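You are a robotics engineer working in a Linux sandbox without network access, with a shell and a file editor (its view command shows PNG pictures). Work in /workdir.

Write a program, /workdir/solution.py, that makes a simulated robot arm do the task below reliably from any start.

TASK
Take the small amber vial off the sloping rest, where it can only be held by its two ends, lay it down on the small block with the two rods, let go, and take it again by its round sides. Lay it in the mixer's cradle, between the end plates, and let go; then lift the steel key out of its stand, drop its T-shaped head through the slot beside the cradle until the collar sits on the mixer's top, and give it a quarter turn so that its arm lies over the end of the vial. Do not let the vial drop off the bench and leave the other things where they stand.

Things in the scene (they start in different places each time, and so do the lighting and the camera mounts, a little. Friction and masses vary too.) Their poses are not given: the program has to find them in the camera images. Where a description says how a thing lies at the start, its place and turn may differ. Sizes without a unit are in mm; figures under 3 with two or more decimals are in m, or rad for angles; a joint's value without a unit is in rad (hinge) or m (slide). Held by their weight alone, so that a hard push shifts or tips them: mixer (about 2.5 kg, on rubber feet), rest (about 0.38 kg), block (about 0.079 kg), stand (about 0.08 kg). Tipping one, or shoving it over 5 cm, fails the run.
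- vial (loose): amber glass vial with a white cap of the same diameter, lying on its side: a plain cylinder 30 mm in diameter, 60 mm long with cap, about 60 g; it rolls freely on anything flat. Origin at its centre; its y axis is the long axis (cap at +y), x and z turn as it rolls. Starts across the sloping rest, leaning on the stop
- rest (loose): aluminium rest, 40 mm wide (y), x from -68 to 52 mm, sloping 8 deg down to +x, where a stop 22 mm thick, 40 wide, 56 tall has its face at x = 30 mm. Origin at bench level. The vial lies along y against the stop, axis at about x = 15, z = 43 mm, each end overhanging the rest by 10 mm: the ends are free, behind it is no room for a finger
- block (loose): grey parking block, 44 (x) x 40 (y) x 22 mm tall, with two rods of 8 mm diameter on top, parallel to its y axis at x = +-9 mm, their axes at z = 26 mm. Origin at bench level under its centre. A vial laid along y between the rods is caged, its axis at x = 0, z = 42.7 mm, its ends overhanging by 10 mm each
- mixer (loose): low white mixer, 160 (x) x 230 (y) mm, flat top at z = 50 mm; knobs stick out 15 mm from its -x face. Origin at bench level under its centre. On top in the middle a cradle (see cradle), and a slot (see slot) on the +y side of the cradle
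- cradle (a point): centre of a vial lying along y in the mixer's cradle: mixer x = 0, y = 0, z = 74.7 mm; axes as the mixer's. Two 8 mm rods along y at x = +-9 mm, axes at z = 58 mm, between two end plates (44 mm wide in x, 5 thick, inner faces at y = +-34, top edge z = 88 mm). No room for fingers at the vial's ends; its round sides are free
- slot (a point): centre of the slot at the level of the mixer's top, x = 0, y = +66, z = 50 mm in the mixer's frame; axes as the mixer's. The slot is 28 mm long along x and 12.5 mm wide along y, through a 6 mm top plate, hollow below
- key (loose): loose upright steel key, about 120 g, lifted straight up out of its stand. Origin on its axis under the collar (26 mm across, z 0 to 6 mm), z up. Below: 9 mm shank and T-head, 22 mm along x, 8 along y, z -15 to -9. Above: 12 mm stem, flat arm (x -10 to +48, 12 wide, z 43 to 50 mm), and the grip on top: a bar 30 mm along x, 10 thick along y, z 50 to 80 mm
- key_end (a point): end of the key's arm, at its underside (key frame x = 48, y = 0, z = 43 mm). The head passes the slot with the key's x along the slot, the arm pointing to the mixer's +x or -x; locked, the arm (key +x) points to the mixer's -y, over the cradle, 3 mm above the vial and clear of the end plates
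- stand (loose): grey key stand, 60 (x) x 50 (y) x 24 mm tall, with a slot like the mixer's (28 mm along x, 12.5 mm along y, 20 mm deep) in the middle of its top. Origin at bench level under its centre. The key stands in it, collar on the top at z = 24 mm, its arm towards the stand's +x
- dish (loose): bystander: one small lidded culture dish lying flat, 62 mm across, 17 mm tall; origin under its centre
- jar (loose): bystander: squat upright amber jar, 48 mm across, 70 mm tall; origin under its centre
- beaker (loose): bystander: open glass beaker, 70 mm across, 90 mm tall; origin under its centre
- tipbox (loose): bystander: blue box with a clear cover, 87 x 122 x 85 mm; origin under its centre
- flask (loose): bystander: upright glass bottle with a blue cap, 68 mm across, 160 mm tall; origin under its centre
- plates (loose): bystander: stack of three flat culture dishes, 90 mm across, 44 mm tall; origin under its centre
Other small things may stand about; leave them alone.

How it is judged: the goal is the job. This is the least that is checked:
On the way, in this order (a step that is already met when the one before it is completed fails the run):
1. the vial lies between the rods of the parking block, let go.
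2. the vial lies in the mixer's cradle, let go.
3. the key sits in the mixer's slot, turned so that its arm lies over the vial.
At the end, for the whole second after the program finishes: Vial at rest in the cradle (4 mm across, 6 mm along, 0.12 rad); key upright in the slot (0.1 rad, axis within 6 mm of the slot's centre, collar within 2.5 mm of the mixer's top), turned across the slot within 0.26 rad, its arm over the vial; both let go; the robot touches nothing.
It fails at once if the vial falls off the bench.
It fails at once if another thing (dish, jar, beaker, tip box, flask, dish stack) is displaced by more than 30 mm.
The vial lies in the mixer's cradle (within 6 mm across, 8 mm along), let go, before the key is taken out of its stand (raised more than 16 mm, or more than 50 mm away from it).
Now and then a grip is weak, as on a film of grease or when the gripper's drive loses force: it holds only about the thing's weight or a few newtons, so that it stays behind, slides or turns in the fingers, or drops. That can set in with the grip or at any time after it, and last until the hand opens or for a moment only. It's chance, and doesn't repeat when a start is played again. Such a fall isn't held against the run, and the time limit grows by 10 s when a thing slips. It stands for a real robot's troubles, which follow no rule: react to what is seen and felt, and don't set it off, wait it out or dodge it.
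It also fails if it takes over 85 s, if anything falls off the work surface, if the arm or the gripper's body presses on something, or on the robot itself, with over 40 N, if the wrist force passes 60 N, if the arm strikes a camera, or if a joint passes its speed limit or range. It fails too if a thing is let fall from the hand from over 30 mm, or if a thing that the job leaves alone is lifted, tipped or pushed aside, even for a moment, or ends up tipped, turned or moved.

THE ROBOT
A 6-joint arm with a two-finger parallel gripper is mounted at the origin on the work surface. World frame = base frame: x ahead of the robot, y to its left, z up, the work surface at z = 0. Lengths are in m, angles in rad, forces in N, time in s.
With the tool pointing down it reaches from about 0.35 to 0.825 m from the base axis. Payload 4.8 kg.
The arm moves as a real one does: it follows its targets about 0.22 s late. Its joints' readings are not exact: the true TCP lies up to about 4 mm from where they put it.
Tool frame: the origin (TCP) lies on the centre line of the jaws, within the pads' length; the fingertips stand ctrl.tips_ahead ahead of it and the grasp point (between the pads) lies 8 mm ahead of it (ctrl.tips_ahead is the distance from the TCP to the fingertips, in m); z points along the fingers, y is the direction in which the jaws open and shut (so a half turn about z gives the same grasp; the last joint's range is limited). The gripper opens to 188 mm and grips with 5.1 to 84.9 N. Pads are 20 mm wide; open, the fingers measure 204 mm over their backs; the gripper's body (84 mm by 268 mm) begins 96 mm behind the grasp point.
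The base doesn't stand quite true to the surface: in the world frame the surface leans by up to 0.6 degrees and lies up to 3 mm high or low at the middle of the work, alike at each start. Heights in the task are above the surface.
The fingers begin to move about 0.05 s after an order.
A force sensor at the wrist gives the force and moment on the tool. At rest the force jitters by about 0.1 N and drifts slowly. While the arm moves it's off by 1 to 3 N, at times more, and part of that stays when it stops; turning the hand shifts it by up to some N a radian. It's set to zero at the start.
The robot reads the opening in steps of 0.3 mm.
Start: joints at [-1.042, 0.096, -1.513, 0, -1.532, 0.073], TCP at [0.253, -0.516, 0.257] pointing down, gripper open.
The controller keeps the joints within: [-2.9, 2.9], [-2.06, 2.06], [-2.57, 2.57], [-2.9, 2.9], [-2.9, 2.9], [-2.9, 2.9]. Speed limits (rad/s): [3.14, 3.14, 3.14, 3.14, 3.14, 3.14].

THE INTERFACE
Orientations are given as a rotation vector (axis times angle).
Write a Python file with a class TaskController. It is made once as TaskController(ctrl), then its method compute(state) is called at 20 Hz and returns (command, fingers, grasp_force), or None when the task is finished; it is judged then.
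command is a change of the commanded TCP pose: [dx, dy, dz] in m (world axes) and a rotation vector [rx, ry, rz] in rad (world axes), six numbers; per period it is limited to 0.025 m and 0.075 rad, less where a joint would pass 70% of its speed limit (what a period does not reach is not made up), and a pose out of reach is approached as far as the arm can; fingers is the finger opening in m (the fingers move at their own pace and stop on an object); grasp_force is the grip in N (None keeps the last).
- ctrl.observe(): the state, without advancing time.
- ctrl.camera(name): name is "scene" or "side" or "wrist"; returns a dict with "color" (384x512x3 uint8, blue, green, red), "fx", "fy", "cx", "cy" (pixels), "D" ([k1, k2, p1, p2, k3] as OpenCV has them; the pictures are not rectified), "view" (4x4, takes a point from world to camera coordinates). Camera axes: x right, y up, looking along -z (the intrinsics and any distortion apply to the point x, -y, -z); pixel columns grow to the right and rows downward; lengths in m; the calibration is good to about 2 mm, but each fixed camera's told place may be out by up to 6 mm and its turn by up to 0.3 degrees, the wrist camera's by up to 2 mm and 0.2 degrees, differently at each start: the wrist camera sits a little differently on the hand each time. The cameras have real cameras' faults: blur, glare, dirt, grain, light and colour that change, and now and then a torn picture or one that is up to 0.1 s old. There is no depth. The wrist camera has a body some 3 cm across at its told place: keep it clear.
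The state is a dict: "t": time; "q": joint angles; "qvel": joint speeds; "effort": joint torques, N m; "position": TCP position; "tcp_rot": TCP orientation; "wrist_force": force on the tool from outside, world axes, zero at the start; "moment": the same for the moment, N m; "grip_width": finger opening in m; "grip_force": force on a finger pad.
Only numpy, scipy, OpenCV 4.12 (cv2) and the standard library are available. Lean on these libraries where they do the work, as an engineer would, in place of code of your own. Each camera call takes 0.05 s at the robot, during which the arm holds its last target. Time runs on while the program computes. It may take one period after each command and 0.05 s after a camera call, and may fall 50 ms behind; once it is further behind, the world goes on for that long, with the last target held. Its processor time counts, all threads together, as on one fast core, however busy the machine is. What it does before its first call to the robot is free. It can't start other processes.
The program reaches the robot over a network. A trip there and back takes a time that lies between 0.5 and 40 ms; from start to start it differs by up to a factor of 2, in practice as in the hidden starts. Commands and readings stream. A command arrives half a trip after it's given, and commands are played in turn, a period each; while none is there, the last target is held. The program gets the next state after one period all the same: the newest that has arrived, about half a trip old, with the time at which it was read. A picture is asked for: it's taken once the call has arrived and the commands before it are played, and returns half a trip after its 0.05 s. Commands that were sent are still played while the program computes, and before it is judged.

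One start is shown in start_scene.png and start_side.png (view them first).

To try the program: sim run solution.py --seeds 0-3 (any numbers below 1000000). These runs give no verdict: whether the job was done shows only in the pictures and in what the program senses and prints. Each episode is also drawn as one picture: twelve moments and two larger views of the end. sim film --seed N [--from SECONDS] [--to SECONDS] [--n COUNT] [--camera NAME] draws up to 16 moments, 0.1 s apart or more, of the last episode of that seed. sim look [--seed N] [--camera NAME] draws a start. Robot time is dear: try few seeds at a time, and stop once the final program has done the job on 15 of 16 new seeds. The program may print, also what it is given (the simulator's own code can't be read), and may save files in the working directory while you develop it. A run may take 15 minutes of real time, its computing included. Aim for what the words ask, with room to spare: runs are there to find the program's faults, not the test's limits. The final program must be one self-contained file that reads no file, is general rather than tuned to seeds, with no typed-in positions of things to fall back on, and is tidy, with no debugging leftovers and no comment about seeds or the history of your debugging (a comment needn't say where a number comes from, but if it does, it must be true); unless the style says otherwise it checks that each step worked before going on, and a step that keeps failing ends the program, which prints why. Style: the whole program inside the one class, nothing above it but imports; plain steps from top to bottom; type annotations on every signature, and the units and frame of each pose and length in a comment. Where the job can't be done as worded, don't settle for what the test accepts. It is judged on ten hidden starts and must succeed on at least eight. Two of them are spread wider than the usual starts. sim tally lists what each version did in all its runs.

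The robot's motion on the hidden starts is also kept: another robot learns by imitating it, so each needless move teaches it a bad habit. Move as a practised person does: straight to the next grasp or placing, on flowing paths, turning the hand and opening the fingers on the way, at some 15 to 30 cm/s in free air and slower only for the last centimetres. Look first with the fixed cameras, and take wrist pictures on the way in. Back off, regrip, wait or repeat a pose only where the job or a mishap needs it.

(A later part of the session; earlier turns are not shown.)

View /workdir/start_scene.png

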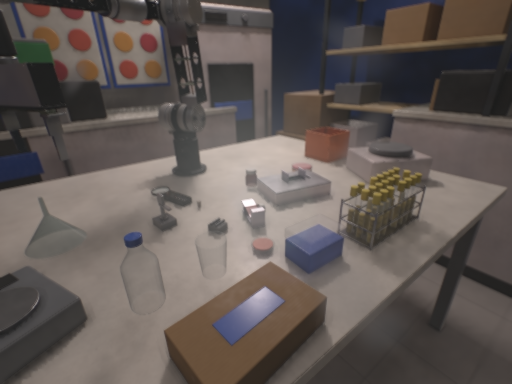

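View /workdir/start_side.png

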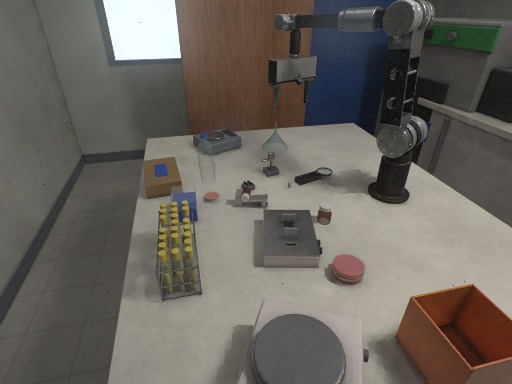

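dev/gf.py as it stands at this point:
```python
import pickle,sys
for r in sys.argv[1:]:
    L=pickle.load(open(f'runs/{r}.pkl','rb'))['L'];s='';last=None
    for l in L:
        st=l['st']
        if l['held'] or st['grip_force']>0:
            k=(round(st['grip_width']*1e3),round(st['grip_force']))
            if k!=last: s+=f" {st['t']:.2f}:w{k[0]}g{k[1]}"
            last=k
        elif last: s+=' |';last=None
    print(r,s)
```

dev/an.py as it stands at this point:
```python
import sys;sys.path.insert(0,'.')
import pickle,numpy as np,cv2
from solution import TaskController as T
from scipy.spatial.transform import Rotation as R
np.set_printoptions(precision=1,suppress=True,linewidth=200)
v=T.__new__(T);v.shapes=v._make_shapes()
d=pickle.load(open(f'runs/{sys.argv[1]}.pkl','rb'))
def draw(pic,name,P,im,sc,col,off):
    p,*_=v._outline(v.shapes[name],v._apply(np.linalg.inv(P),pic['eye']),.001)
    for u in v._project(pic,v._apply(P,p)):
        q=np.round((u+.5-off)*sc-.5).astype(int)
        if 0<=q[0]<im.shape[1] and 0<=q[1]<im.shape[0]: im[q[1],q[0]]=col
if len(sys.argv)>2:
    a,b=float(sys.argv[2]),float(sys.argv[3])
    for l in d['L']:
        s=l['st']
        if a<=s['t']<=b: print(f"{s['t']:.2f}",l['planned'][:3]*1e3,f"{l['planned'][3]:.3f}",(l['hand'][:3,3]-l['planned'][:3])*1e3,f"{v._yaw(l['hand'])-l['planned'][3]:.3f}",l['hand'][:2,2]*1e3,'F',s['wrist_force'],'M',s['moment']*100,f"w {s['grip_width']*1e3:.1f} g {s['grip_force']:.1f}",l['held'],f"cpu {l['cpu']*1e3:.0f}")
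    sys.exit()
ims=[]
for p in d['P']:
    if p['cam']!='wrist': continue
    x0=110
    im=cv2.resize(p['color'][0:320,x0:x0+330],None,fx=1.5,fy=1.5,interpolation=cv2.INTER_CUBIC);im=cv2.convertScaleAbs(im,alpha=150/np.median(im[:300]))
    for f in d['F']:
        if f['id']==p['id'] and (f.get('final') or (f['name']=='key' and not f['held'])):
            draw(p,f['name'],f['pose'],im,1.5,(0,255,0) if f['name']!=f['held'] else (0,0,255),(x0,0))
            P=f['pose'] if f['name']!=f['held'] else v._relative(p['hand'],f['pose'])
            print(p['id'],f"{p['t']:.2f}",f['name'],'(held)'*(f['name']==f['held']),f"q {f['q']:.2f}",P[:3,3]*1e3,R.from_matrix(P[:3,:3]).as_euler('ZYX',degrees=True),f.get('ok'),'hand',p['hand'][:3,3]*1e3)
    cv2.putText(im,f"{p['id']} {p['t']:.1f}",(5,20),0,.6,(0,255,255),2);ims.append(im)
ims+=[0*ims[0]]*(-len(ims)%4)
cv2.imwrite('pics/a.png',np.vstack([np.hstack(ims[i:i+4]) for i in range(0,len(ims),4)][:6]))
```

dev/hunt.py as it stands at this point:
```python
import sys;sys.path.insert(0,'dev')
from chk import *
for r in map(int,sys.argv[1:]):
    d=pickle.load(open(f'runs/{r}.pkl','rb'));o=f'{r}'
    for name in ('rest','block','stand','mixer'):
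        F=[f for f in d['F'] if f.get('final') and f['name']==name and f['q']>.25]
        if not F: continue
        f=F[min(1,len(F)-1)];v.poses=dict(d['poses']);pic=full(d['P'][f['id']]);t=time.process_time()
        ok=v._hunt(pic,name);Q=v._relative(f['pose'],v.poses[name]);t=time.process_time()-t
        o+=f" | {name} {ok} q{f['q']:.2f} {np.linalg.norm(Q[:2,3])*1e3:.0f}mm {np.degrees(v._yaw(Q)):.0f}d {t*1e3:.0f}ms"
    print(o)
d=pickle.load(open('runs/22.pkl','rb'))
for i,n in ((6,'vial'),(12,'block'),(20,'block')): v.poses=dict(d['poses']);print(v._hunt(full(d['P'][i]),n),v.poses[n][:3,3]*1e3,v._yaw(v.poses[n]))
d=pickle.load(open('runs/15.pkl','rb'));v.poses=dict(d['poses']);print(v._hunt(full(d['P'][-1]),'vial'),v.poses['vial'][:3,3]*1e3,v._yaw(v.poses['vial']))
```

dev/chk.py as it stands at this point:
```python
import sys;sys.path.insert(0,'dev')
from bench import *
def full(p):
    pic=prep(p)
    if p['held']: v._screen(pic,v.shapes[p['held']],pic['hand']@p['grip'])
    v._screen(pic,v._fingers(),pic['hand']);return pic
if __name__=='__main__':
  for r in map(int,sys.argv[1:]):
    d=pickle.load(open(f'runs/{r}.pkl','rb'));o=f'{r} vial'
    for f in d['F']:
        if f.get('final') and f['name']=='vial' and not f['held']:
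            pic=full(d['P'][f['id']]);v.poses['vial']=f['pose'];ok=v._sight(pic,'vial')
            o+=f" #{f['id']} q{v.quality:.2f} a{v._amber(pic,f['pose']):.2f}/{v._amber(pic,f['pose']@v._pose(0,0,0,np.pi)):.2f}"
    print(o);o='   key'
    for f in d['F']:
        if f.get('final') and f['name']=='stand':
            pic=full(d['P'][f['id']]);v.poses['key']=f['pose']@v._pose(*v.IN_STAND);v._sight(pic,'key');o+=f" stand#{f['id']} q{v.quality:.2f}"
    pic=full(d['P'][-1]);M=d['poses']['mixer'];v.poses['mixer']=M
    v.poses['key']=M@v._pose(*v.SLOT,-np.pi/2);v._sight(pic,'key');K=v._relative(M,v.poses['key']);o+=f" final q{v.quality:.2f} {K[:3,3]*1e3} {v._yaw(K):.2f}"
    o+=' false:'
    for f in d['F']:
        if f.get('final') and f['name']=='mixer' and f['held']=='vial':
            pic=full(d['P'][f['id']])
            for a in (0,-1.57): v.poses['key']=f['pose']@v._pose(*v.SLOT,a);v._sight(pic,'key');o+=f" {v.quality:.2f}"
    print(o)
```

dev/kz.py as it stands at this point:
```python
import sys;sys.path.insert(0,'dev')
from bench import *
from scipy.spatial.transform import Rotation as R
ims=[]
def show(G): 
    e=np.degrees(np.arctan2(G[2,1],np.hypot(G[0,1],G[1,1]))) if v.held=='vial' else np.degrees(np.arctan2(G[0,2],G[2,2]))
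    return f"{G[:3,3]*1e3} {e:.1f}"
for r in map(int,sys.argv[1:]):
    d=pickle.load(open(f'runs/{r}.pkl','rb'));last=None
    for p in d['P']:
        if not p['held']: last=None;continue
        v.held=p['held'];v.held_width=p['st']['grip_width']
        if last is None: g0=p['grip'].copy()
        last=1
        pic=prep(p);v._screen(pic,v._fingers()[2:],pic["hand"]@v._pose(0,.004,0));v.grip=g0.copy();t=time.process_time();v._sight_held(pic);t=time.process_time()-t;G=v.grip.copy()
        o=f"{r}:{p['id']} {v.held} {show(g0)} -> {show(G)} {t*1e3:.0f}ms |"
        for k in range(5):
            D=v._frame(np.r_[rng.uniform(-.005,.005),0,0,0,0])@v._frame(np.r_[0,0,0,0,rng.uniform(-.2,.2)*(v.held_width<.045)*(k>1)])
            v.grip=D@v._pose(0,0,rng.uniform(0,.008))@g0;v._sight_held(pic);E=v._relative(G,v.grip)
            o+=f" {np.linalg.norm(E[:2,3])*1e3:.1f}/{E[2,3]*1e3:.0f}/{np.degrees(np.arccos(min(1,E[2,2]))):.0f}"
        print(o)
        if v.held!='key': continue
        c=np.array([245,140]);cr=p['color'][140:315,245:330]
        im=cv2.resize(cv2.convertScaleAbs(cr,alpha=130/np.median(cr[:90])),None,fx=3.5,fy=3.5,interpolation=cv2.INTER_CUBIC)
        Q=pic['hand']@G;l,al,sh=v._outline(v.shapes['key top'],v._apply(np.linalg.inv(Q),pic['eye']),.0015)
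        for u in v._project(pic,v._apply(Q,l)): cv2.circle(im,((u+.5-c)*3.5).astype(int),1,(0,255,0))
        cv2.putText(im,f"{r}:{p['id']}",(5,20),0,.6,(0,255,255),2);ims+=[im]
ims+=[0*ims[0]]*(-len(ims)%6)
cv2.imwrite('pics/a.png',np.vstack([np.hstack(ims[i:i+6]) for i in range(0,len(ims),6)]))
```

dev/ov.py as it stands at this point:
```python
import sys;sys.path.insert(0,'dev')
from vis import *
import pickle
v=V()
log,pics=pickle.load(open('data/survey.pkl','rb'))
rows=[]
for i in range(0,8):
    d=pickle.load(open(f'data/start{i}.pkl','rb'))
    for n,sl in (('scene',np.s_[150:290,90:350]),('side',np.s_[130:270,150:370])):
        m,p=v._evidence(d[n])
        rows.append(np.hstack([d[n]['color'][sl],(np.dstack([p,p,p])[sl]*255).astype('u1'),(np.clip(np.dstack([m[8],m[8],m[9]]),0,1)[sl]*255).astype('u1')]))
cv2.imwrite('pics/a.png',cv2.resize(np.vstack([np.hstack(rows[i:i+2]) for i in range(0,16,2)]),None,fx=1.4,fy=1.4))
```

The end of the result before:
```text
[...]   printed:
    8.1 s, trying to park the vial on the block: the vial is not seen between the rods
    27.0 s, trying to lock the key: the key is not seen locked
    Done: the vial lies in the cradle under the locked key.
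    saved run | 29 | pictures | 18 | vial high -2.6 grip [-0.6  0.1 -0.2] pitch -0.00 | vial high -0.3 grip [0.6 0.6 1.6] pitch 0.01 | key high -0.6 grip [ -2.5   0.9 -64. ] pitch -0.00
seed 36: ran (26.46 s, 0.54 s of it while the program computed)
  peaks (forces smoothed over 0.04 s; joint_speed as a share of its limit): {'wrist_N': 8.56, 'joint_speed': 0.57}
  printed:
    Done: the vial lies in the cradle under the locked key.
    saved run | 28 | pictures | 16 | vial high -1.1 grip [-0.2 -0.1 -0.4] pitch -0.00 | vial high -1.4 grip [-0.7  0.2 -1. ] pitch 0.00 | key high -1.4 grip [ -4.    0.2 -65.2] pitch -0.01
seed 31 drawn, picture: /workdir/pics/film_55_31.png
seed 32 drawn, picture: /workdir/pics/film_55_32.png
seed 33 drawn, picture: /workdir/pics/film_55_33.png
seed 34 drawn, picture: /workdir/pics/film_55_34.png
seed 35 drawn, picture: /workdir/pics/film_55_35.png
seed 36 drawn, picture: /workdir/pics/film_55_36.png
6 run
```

```bash
cd /workdir && export OMP_NUM_THREADS=1 OPENBLAS_NUM_THREADS=1; cat > dev/pz.py <<'E'
import sys;sys.path.insert(0,'dev')
from chk import *
ims=[]
for a in sys.argv[1:]:
    r,t0=a.split('@');d=pickle.load(open(f'runs/{r}.pkl','rb'))
    for p in [p for p in d['P'] if p['t']>=float(t0)][:2]:
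        pic=full(p);c=np.array([185,110]);cr=p['color'][110:315,185:395]
        im=cv2.resize(cv2.convertScaleAbs(cr,alpha=150/np.median(p['color'][:300])),None,fx=2,fy=2,interpolation=cv2.INTER_CUBIC);i2=im.copy()
        for f in d['F']:
            if f['id']!=p['id']: continue
            print(r,p['id'],f"{p['t']:.1f}",f['name'],f.get('final',''),f"q{f['q']:.2f}",f['pose'][:3,3]*1e3,f"{np.degrees(v._yaw(f['pose'])):.1f}",f"a{v._amber(pic,f['pose']):.2f}"*(f['name']=='vial'))
            if not f.get('final'): continue
            Q=f['pose'];l,al,sh=v._outline(v.shapes[f['name']],v._apply(np.linalg.inv(Q),pic['eye']),.002)
            for u in v._project(pic,v._apply(Q,l)): cv2.circle(i2,((u+.5-c)*2).astype(int),0,(0,255,0) if f['name']!='mixer' else (255,0,0),2)
        cv2.putText(im,f"{r}:{p['id']}",(5,20),0,.6,(0,255,255),2);ims+=[im,i2]
ims+=[0*ims[0]]*(-len(ims)%4)
cv2.imwrite('pics/a.png',np.vstack([np.hstack(ims[i:i+4]) for i in range(0,len(ims),4)]))
E
python3 dev/pz.py 24@7 29@7.6 29@26.5 23@49
```

View /workdir/pics/a.png

```text
24 6 7.3 vial  q0.73 [ 607.9 -194.    41.8] -25.0 a0.38
24 6 7.3 vial  q0.68 [ 607.9 -194.    41.9] -24.9 a0.38
24 6 7.3 vial  q0.23 [ 615.4 -197.6   43.3] -29.3 a0.45
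24 6 7.3 vial True q0.73 [ 607.9 -194.    41.8] -25.0 a0.38
24 7 8.2 vial  q0.79 [ 609.6 -194.9   41.1] -25.6 a0.45
24 7 8.2 vial  q0.54 [ 615.2 -197.6   41.3] -26.0 a0.43
24 7 8.2 vial  q0.78 [ 609.5 -194.8   41. ] -25.6 a0.45
24 7 8.2 vial True q0.79 [ 609.6 -194.9   41.1] -25.6 a0.45
29 6 7.8 vial  q0.65 [646.8 -31.6  40.8] -18.3 a0.13
29 6 7.8 vial  q0.30 [654.6 -34.2  42.9] -19.9 a0.30
29 6 7.8 vial  q0.48 [652.4 -33.4  42. ] -17.4 a0.33
29 6 7.8 vial True q0.65 [646.8 -31.6  40.8] -18.3 a0.13
29 7 8.7 vial  q0.69 [648.6 -32.2  39.7] -18.8 a0.13
29 7 8.7 vial  q0.55 [653.6 -33.8  40.1] -17.5 a0.17
29 7 8.7 vial  q0.66 [648.8 -32.1  39.9] -19.3 a0.13
29 7 8.7 vial True q0.69 [648.6 -32.2  39.7] -18.8 a0.13
29 16 26.7 key  q0.29 [519.  181.8  47. ] -77.7 
29 16 26.7 key  q0.23 [512.5 187.   47.2] -65.5 
29 16 26.7 key  q0.32 [520.5 183.7  46.8] -84.0 
29 16 26.7 key True q0.32 [520.5 183.7  46.8] -84.0 
29 16 26.7 mixer  q0.40 [526.7 131.5  -1.6] 12.8 
29 16 26.7 mixer  q0.27 [529.  132.2  -1.6] 14.7 
29 16 26.7 mixer  q0.34 [525.2 136.6  -2.1] 12.7 
29 16 26.7 mixer True q0.40 [526.7 131.5  -1.6] 12.8 
29 17 27.6 key  q0.31 [516.1 184.2  47.9] -76.4 
29 17 27.6 key  q0.38 [514.4 190.   47.9] -76.4 
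29 17 27.6 key  q0.34 [514.  195.2  47.8] -77.9 
29 17 27.6 key True q0.38 [514.4 190.   47.9] -76.4 
23 31 49.5 key  q0.56 [535.8 194.7  50. ] -87.5 
23 31 49.5 key  q0.34 [535.1 186.1  49.9] -80.9 
23 31 49.5 key  q0.42 [537.1 194.7  50.1] -90.3 
23 31 49.5 key True q0.56 [535.8 194.7  50. ] -87.5 
23 31 49.5 mixer  q0.48 [533.8 129.7  -0.5] 2.2 
23 31 49.5 mixer  q0.43 [533.6 135.   -0.4] 2.2 
23 31 49.5 mixer  q0.40 [533.3 144.6  -0.3] 2.3 
23 31 49.5 mixer True q0.48 [533.8 129.7  -0.5] 2.2 
23 32 50.4 key  q0.58 [535.7 194.   49.5] -87.3 
23 32 50.4 key  q0.44 [535.7 186.6  49.3] -86.6 
23 32 50.4 key  q0.44 [535.9 188.   49.2] -87.1 
23 32 50.4 key True q0.58 [535.7 194.   49.5] -87.3
```

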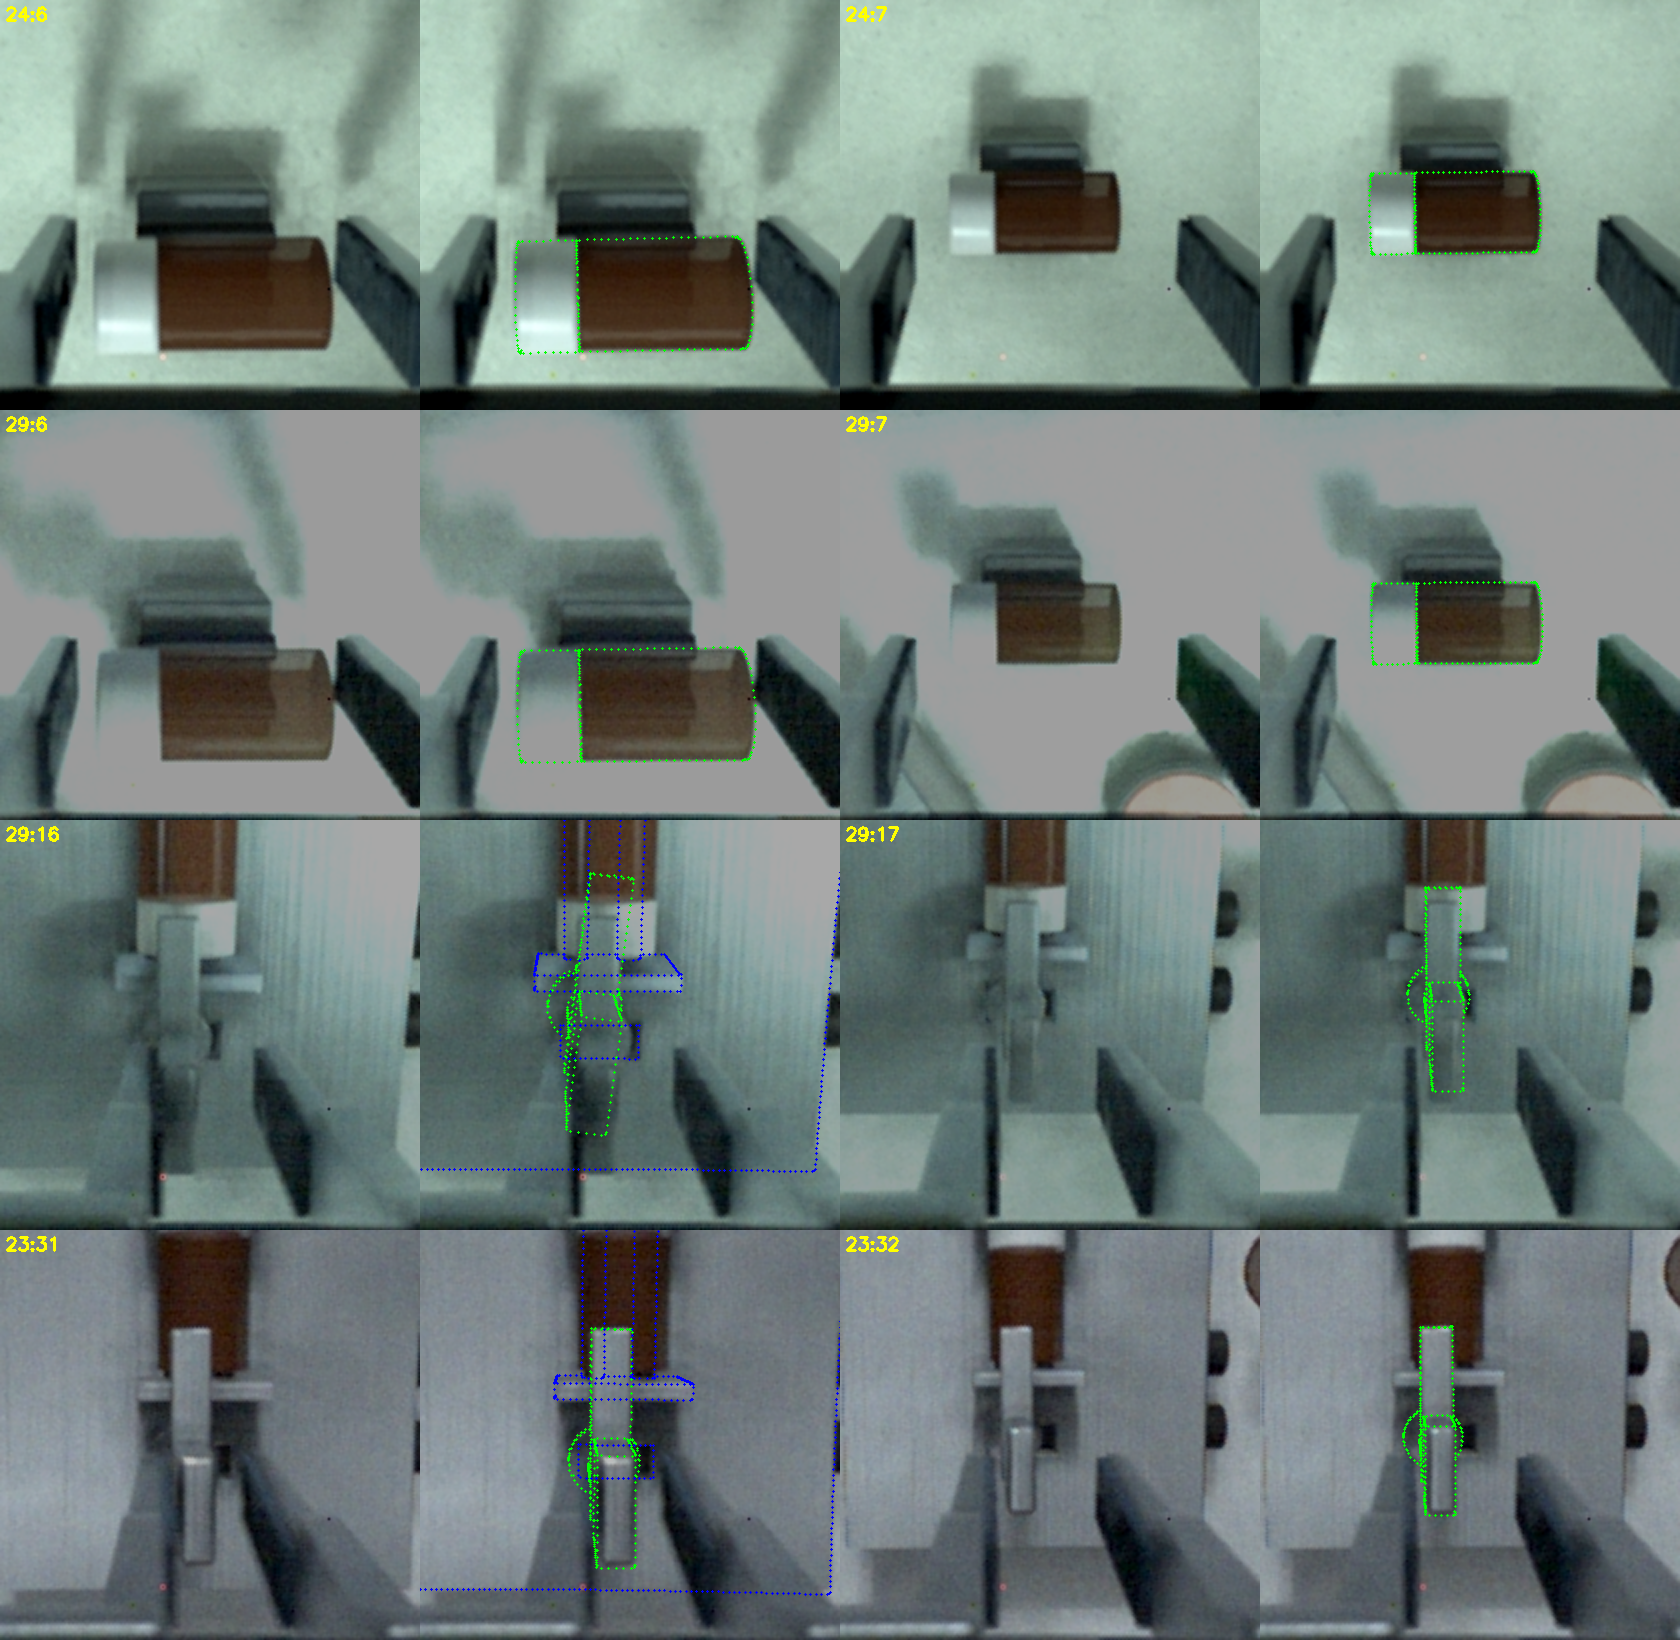

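```bash
cd /workdir && export OMP_NUM_THREADS=1 OPENBLAS_NUM_THREADS=1; cat > dev/bias.py <<'E'
import sys;sys.path.insert(0,'dev')
from chk import *
for r in map(int,sys.argv[1:]):
    d=pickle.load(open(f'runs/{r}.pkl','rb'));F=[f for f in d['F'] if f.get('final') and f['q']>0]
    B=[f for f in F if f['name']=='block'];b=B[-1];H=d['P'][b['id']]['hand'];Hf=v._pose(*b['pose'][:3,3],v._yaw(H))
    o=f"{r} blk q{b['q']:.2f} z{b['pose'][2,3]*1e3:.1f} prev {v._relative(Hf,B[0]['pose'])[:2,3]*1e3}"
    V=[f for f in F if f['name']=='vial' and not f['held'] and f['id']>b['id']]
    for f in V[:2]: o+=f" vial{v._relative(Hf,f['pose'])[:3,3]*1e3}"
    o+=f" hand{v._relative(Hf,d['P'][V[0]['id']]['hand'])[:3,3]*1e3}"
    M=[f for f in F if f['name']=='mixer' and f['held']=='vial'][-1];f=[f for f in V if f['id']>M['id']][0];o+=f" cradle{v._relative(M['pose'],f['pose'])[:3,3]*1e3}"
    K=[f for f in F if f['name']=='key' and not f['held']]
    if K:
        k=K[-1];p=d['P'][k['id']];pic=prep(p);q=[v._fit(pic,'key top',k['pose']@v._pose(x,y,0),(.002,.002,.002,0,0,.02),(3,2))[1] for x,y in((0,0),(0,.02),(0,-.02))]
        pic=full(p);v.poses=dict(d['poses']);v._screen(pic,v.shapes['key'],k['pose']);v._sight(pic,'mixer');o+=f" key{v._relative(v.poses['mixer'],k['pose'])[:2,3]*1e3} "+' '.join(f'{x:.2f}' for x in q)
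    print(o)
E
python3 dev/bias.py 16 17 18 19 21 23 24 25 26 27 28 29; python3 dev/an.py 24 6.3 7.7 | cut -c1-170
```

```text
16 blk q0.62 z-0.0 prev [ 0. -0.] vial[-4.2  0.7 41.2] vial[ 0.7  2.2 41.5] hand[ 0.3 -1.  40.5] cradle[-0.7 -0.4 72.3] key[ 2.2 65.6] 0.39 0.08 0.14
17 blk q0.62 z-0.1 prev [ 2.2 -0.8] vial[ 2.9 -0.8 41.4] vial[ 3.4  0.4 41.4] hand[ 1.1  0.1 40. ] cradle[-0.3 -0.2 73.3] key[-2.2 69.5] 0.49 0.10 0.33
18 blk q0.66 z-0.1 prev [0. 0.] vial[-0.   0.4 40.4] vial[ 4.8  0.6 40.9] hand[-0.1 -1.9 40. ] cradle[-1.1  1.5 69.5] key[-2.4 68.8] 0.55 0.07 0.24
19 blk q0.67 z-0.3 prev [-0.2 -5.1] vial[-0.6 -0.6 39.7] vial[-3.6 -3.6 39.6] hand[-0.4 -3.  38.4] cradle[ 0.8 -1.6 73. ] key[-1.7 66.5] 0.28 0.08 0.17
21 blk q0.69 z-0.1 prev [-0.4 -0.5] vial[ 0.4 -0.6 42.4] vial[ 3.5  0.7 42.4] hand[ 0.9 -1.6 40.7] cradle[-0.2 -3.1 75. ] key[ 1.8 55.5] 0.36 0.32 0.37
23 blk q0.64 z-0.8 prev [-27.  -22.2] vial[ 0.3 -0.1 42.1] vial[ 0.3 -3.9 41.7] hand[ 1.2 -1.2 41.4] cradle[ 0.1  0.1 73.8] key[ 4.2 64.6] 0.55 0.25 0.29
24 blk q0.61 z0.0 prev [ 0.1 -3.6] vial[-6.6  0.5 41.8] vial[-4.8  0.5 41.1] hand[ 1.1 -0.5 39.4] cradle[ 0.2 -0.9 75.1] key[ 2.4 66.8] 0.41 0.24 0.21
25 blk q0.57 z-0.1 prev [1.  0.7] vial[-2.3 -0.6 42.3] vial[-2.8  0.3 42.5] hand[-2.8 -0.9 39. ] cradle[ 0.4 -3.4 74.9] key[ 0.6 66.8] 0.37 0.13 0.05
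26 blk q0.50 z-0.2 prev [-11.4  -0.9] vial[-2.3  0.9 42.9] vial[-1.9  2.1 42.6] hand[ 0.7 -0.2 41.9] cradle[-0.1 -1.2 75. ] key[ 3.9 64.4] 0.52 0.06 0.31
27 blk q0.75 z-0.4 prev [ 0.  -1.1] vial[ 0.   1.5 42.8] vial[ 2.9  1.5 43. ] hand[ 0.2 -0.5 41.6] cradle[-0.1 -2.2 74.7] key[-0.8 65.5] 0.49 0.11 0.21
28 blk q0.59 z-0.1 prev [-0.3  0.2] vial[-1.  -0.2 42.2] vial[-5.4  0.3 41.2] hand[ 0.5 -0.1 40.9] cradle[ 0.2 -0.6 73.9] key[ 1.8 65.8] 0.53 0.15 0.20
29 blk q0.41 z-0.2 prev [0.4 0.9] vial[-6.6 -0.1 41. ] vial[-4.8 -0.1 39.9] hand[ 1.2 -0.6 38.7] cradle[ 0.5 -0.3 75.3] key[ 1.3 60. ] 0.33 0.24 0.19
6.33 [ 613.8 -198.1   68.4] -0.461 [-3.2  1.3 31.2] -0.001 [ 2.9 -0.4] F [-1.  -0.4 -3.1] M [-1.8 -1.8 -1.8] w 59.8 g 20.0 vial cpu 0
6.38 [ 613.8 -198.1   59.9] -0.461 [ 1.8 -0.  30.9] 0.000 [-4.5  1.6] F [ 2.1 -2.2 -3. ] M [ -6.4 -36.9  -0.7] w 59.8 g 20.0 vial cpu 0
6.43 [ 613.8 -198.1   53.3] -0.461 [ 3.7 -0.5 28.6] 0.001 [-6.9  2.2] F [-0.4 -0.5 -1.5] M [ 0.9 -4.4 -1.8] w 59.8 g 20.0 vial cpu 0
6.48 [ 613.8 -198.1   48.2] -0.461 [ 3.8 -0.5 23.7] 0.001 [-6.1  1.9] F [-0.5 -0.6 -2.8] M [ 1.4 -3.4 -0.5] w 59.8 g 20.0 vial cpu 0
6.53 [ 613.8 -198.1   45.8] -0.461 [ 3.5 -0.3 17.1] 0.001 [-4.9  1.5] F [-0.6 -0.2 -3.4] M [ 0.5  0.3 -1. ] w 59.8 g 20.0 vial cpu 0
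6.58 [ 613.8 -198.1   44.8] -0.461 [ 2.9 -0.2 11. ] 0.001 [-3.8  1.3] F [-0.4  0.  -3.3] M [ 2.  -0.4 -0.2] w 59.8 g 20.0 vial cpu 0
6.63 [ 613.8 -198.1   43.8] -0.461 [ 2.3 -0.   6.6] 0.001 [-2.6  1. ] F [-0.3 -0.1 -4. ] M [ 1.7 -1.8 -1.6] w 59.8 g 20.0 vial cpu 0
6.68 [ 613.8 -198.1   42.8] -0.461 [1.7 0.1 4.3] 0.001 [-1.5  0.7] F [-0.5 -0.3 -3.8] M [1.4 1.3 0.8] w 59.8 g 20.0 vial cpu 0
6.73 [ 613.8 -198.1   41.8] -0.461 [1.6 0.1 3.8] 0.001 [-1.7  0.8] F [-0.4 -0.2 -2.7] M [ 3.9 -0.7  1.4] w 59.8 g 20.0 vial cpu 0
6.78 [ 613.8 -198.1   40.8] -0.461 [ 1.7 -0.1  4. ] 0.001 [-2.5  0.6] F [-0.5 -0.8 -2.3] M [ 1.2 -0.9  1.1] w 59.8 g 20.0 vial cpu 0
6.83 [ 613.8 -198.1   39.8] -0.461 [ 1.4 -0.2  4. ] 0.000 [-2.3  0.6] F [-0.3 -0.5 -2.6] M [ 1.3 -1.1 -1.3] w 59.8 g 20.0 vial cpu 0
6.88 [ 613.8 -198.1   38.8] -0.461 [ 1.2 -0.3  4.1] 0.000 [-2.   0.5] F [-0.7 -0.2 -2.6] M [ 1.1 -0.4  0.8] w 59.8 g 20.0 vial cpu 0
6.93 [ 613.8 -198.1   37.8] -0.461 [ 1.  -0.3  4. ] 0.000 [-1.7  0.4] F [-0.5 -0.3 -2.5] M [ 2.9  0.  -0.1] w 59.8 g 20.0 vial cpu 1
6.98 [ 613.8 -198.1   36.8] -0.461 [ 0.9 -0.4  4.6] -0.000 [-1.4  0.3] F [-0.2 -0.1  0.1] M [12.  5.  0.] w 59.8 g 20.0 vial cpu 0
7.03 [ 613.8 -198.1   41.2] -0.461 [ 0.8 -0.4  0. ] 0.000 [-1.1  0.4] F [-0.8  0.2  5.1] M [16.4 -0.7 -0.5] w 59.8 g 20.0 vial cpu 0
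7.08 [ 613.8 -198.1   41.2] -0.461 [ 0.8 -0.4 -0.1] 0.000 [-0.8  0.5] F [-0.4  0.2  8.8] M [12.8  0.1  0.2] w 59.8 g 20.0 None cpu 0
7.13 [ 613.8 -198.1   41.2] -0.461 [ 0.9 -0.4 -0.1] 0.000 [-0.8  0.5] F [-0.5  0.2  9.3] M [14.7 -3.  -0.9] w 59.8 g 20.0 None cpu 0
7.18 [ 613.8 -198.1   41.2] -0.461 [ 0.9 -0.3 -1.5] 0.000 [-1.5  0.3] F [-0.1 -0.1 -1.8] M [ 5.  -1.8 -0.5] w 63.8 g 0.0 None cpu 0
7.23 [ 613.8 -198.1   41.2] -0.461 [ 0.6 -0.3 -2.3] 0.000 [-1.4  0.3] F [-0.4 -0.  -2.8] M [ 2.6  2.1 -1.3] w 71.1 g 0.0 None cpu 0
7.28 [ 613.8 -198.1   41.8] -0.461 [ 0.6 -0.4 -2.2] 0.000 [-1.1  0.4] F [-0.2 -0.5 -0.3] M [ 0.3 -1.5  0.5] w 74.1 g 0.0 None cpu 14
7.39 [ 613.8 -198.1   43.5] -0.461 [ 0.3 -0.4 -4. ] 0.000 [-0.5  0.2] F [-0.7 -0.5 -0.9] M [2.5 1.2 0.7] w 75.5 g 0.0 None cpu 0
7.44 [ 613.8 -198.1   46.2] -0.461 [-0.1 -0.2 -6.9] 0.000 [ 0.7 -0.2] F [-0.2 -0.5 -2.5] M [ 2.  -5.1 -0.2] w 75.8 g 0.0 None cpu 0
7.49 [ 613.8 -198.1   49.7] -0.461 [ -1.2   0.  -10.6] -0.000 [ 3.7 -0.9] F [-0.6 -0.3 -2.1] M [1.8 1.4 0.3] w 75.8 g 0.0 None cpu 0
7.54 [ 613.8 -198.1   55.3] -0.461 [ -1.8   0.2 -15.8] 0.000 [ 5.5 -1.4] F [ 1.  -0.8 -2.3] M [ -1.2 -14.5  -1.2] w 75.8 g 0.0 None cpu 32
7.59 [ 613.8 -198.1   63.6] -0.461 [ -3.5   0.6 -23.1] -0.000 [ 9.5 -2.5] F [-0.7 -0.7 -3.6] M [3.6 1.6 0.1] w 75.8 g 0.0 None cpu 0
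7.64 [ 613.8 -198.1   73.7] -0.461 [ -4.3   0.8 -29.5] 0.000 [11.9 -3.1] F [-0.8 -0.5 -3. ] M [ 4.3  0.9 -0. ] w 75.8 g 0.0 None cpu 0
7.69 [ 613.8 -198.1   84.4] -0.461 [ -3.9   0.8 -34. ] -0.000 [11.4 -3. ] F [-0.2  0.1 -3.1] M [ 2.4 -0.   0. ] w 75.8 g 0.0 None cpu 0
```

```bash
cd /workdir && export OMP_NUM_THREADS=1 OPENBLAS_NUM_THREADS=1; cat > dev/bz.py <<'E'
import sys;sys.path.insert(0,'dev')
from chk import *
ims=[]
for r in map(int,sys.argv[1:]):
    d=pickle.load(open(f'runs/{r}.pkl','rb'));F=[f for f in d['F'] if f.get('final') and f['q']>0]
    b=[f for f in F if f['name']=='block'][-1]
    for i in (b['id']-1,b['id'],b['id']+1,b['id']+2):
        p=d['P'][i];pic=prep(p);u0=v._project(pic,b['pose'][:3,3]+(0,0,.02));c=np.maximum(np.round(u0-60).astype(int),0)
        cr=p['color'][c[1]:c[1]+120,c[0]:c[0]+120];im=cv2.resize(cv2.convertScaleAbs(cr,alpha=200/np.median(p['color'][:300])),None,fx=3.5,fy=3.5,interpolation=cv2.INTER_CUBIC)
        Q=b['pose'];l,al,sh=v._outline(v.shapes['block'],v._apply(np.linalg.inv(Q),pic['eye']),.002)
        for u in v._project(pic,v._apply(Q,l)): cv2.circle(im,((u+.5-c)*3.5).astype(int),0,(0,255,0),2)
        cv2.putText(im,f"{r}:{i} z{p['hand'][2,3]*1e3:.0f}",(5,20),0,.6,(0,0,255),2);ims+=[im]
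cv2.imwrite('pics/a.png',np.vstack([np.hstack(ims[i:i+4]) for i in range(0,len(ims),4)]))
E
python3 dev/bz.py 24 29 16 27
```

View /workdir/pics/a.png

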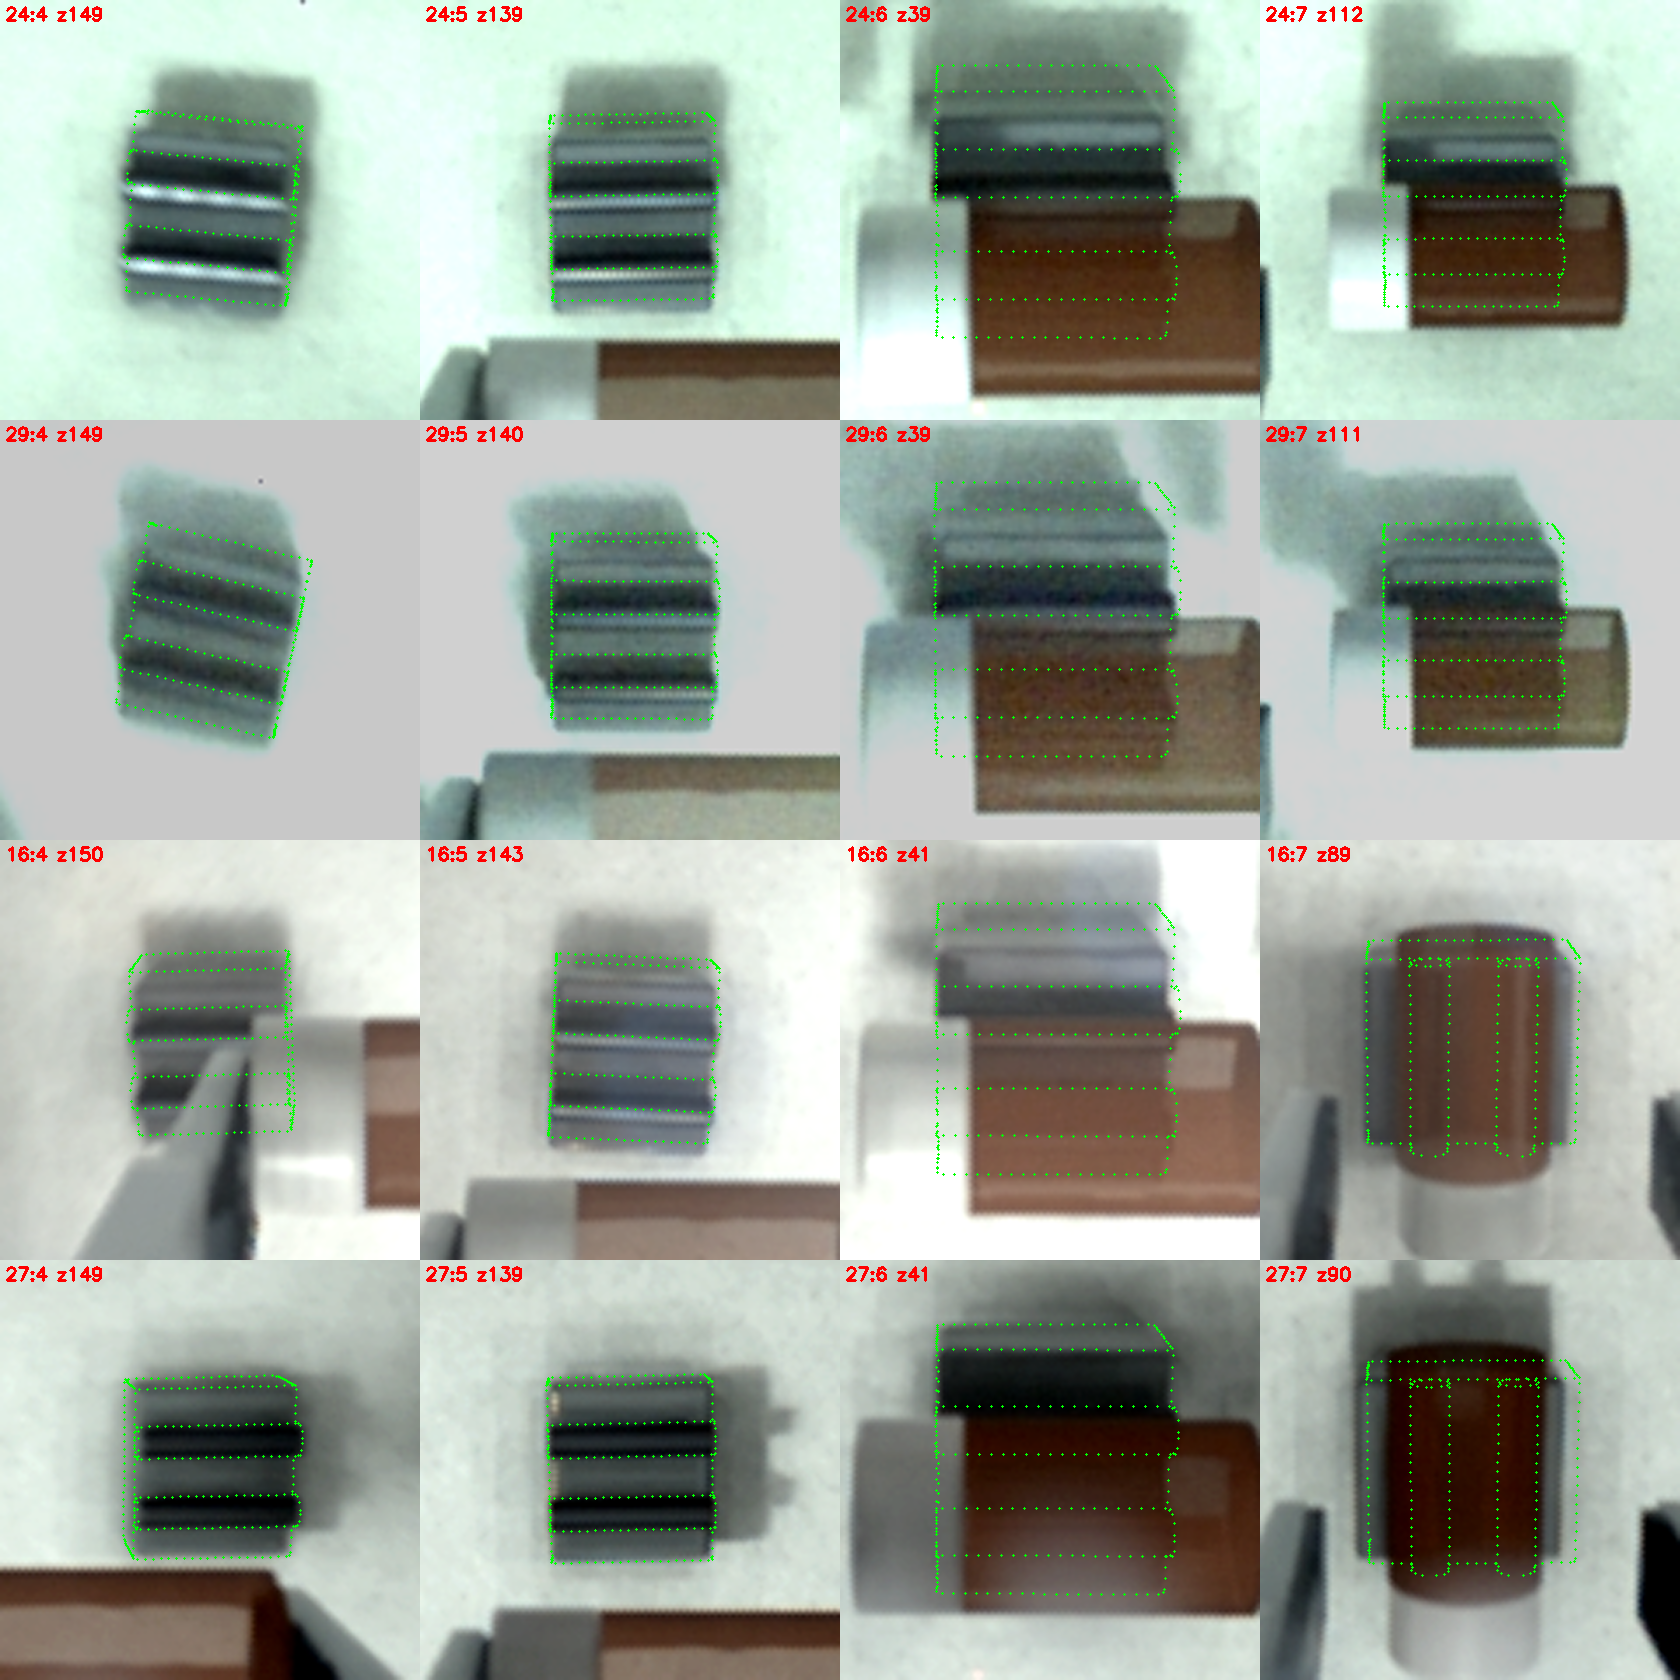

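```bash
cd /workdir && export OMP_NUM_THREADS=1 OPENBLAS_NUM_THREADS=1; cat > dev/bz2.py <<'E'
import sys;sys.path.insert(0,'dev')
from chk import *
ims=[]
top=v._box((0,0,11),(43,39,22),dark=True)
v.shapes['B']=[top]
for r in map(int,sys.argv[1:]):
    d=pickle.load(open(f'runs/{r}.pkl','rb'));F=[f for f in d['F'] if f.get('final') and f['q']>0]
    b=[f for f in F if f['name']=='block'][-1];i=b['id']
    p=d['P'][i];pic=full(p);u0=v._project(pic,b['pose'][:3,3]+(0,0,.02));c=np.maximum(np.round(u0-40).astype(int),0)
    P=b['pose']
    if (P[:3,0]@p['hand'][:3,0])<0: P=P@v._pose(0,0,0,np.pi)
    R=[v._fit(pic,'B',P@v._pose(x,0,0),(.002,.002,.0005,0,0,.02),(3,2)) for x in (-.004,0,.004)]
    print(r,[f"{v._relative(P,Q)[0,3]*1e3:.1f}:{q:.2f}" for Q,q in R])
    Q=max(R,key=lambda a:a[1])[0]
    cr=p['color'][c[1]:c[1]+80,c[0]:c[0]+80];im=cv2.resize(cv2.convertScaleAbs(cr,alpha=220/np.median(p['color'][:300])),None,fx=4,fy=4,interpolation=cv2.INTER_CUBIC)
    for X,col,side in ((P,(0,0,255),-1),(Q,(0,255,0),1)):
        l,al,sh=v._outline(v.shapes['block'],v._apply(np.linalg.inv(X),pic['eye']),.002)
        for u in v._project(pic,v._apply(X,l[l[:,1]*side>.008])): cv2.circle(im,((u+.5-c)*4).astype(int),0,col,2)
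    cv2.putText(im,f"{r}:{i}",(5,20),0,.6,(0,0,255),2);ims+=[im]
ims+=[0*ims[0]]*(-len(ims)%5)
cv2.imwrite('pics/a.png',np.vstack([np.hstack(ims[i:i+5]) for i in range(0,len(ims),5)]))
E
python3 dev/bz2.py 10 11 12 13 14 16 17 18 19 20 21 23 24 25 26 27 28 29
```

View /workdir/pics/a.png

```text
Traceback (most recent call last):
  File "/workdir/dev/bz2.py", line 2, in <module>
    from chk import *
  File "/workdir/dev/chk.py", line 2, in <module>
    from bench import *
  File "/workdir/dev/bench.py", line 3, in <module>
    from solution import TaskController as T
  File "/workdir/solution.py", line 6, in <module>
  File "/workdir/dev/bz2.py", line 4, in <module>
    top=v._box((0,0,11),(43,39,22),dark=True)
        ^
NameError: name 'v' is not defined
```

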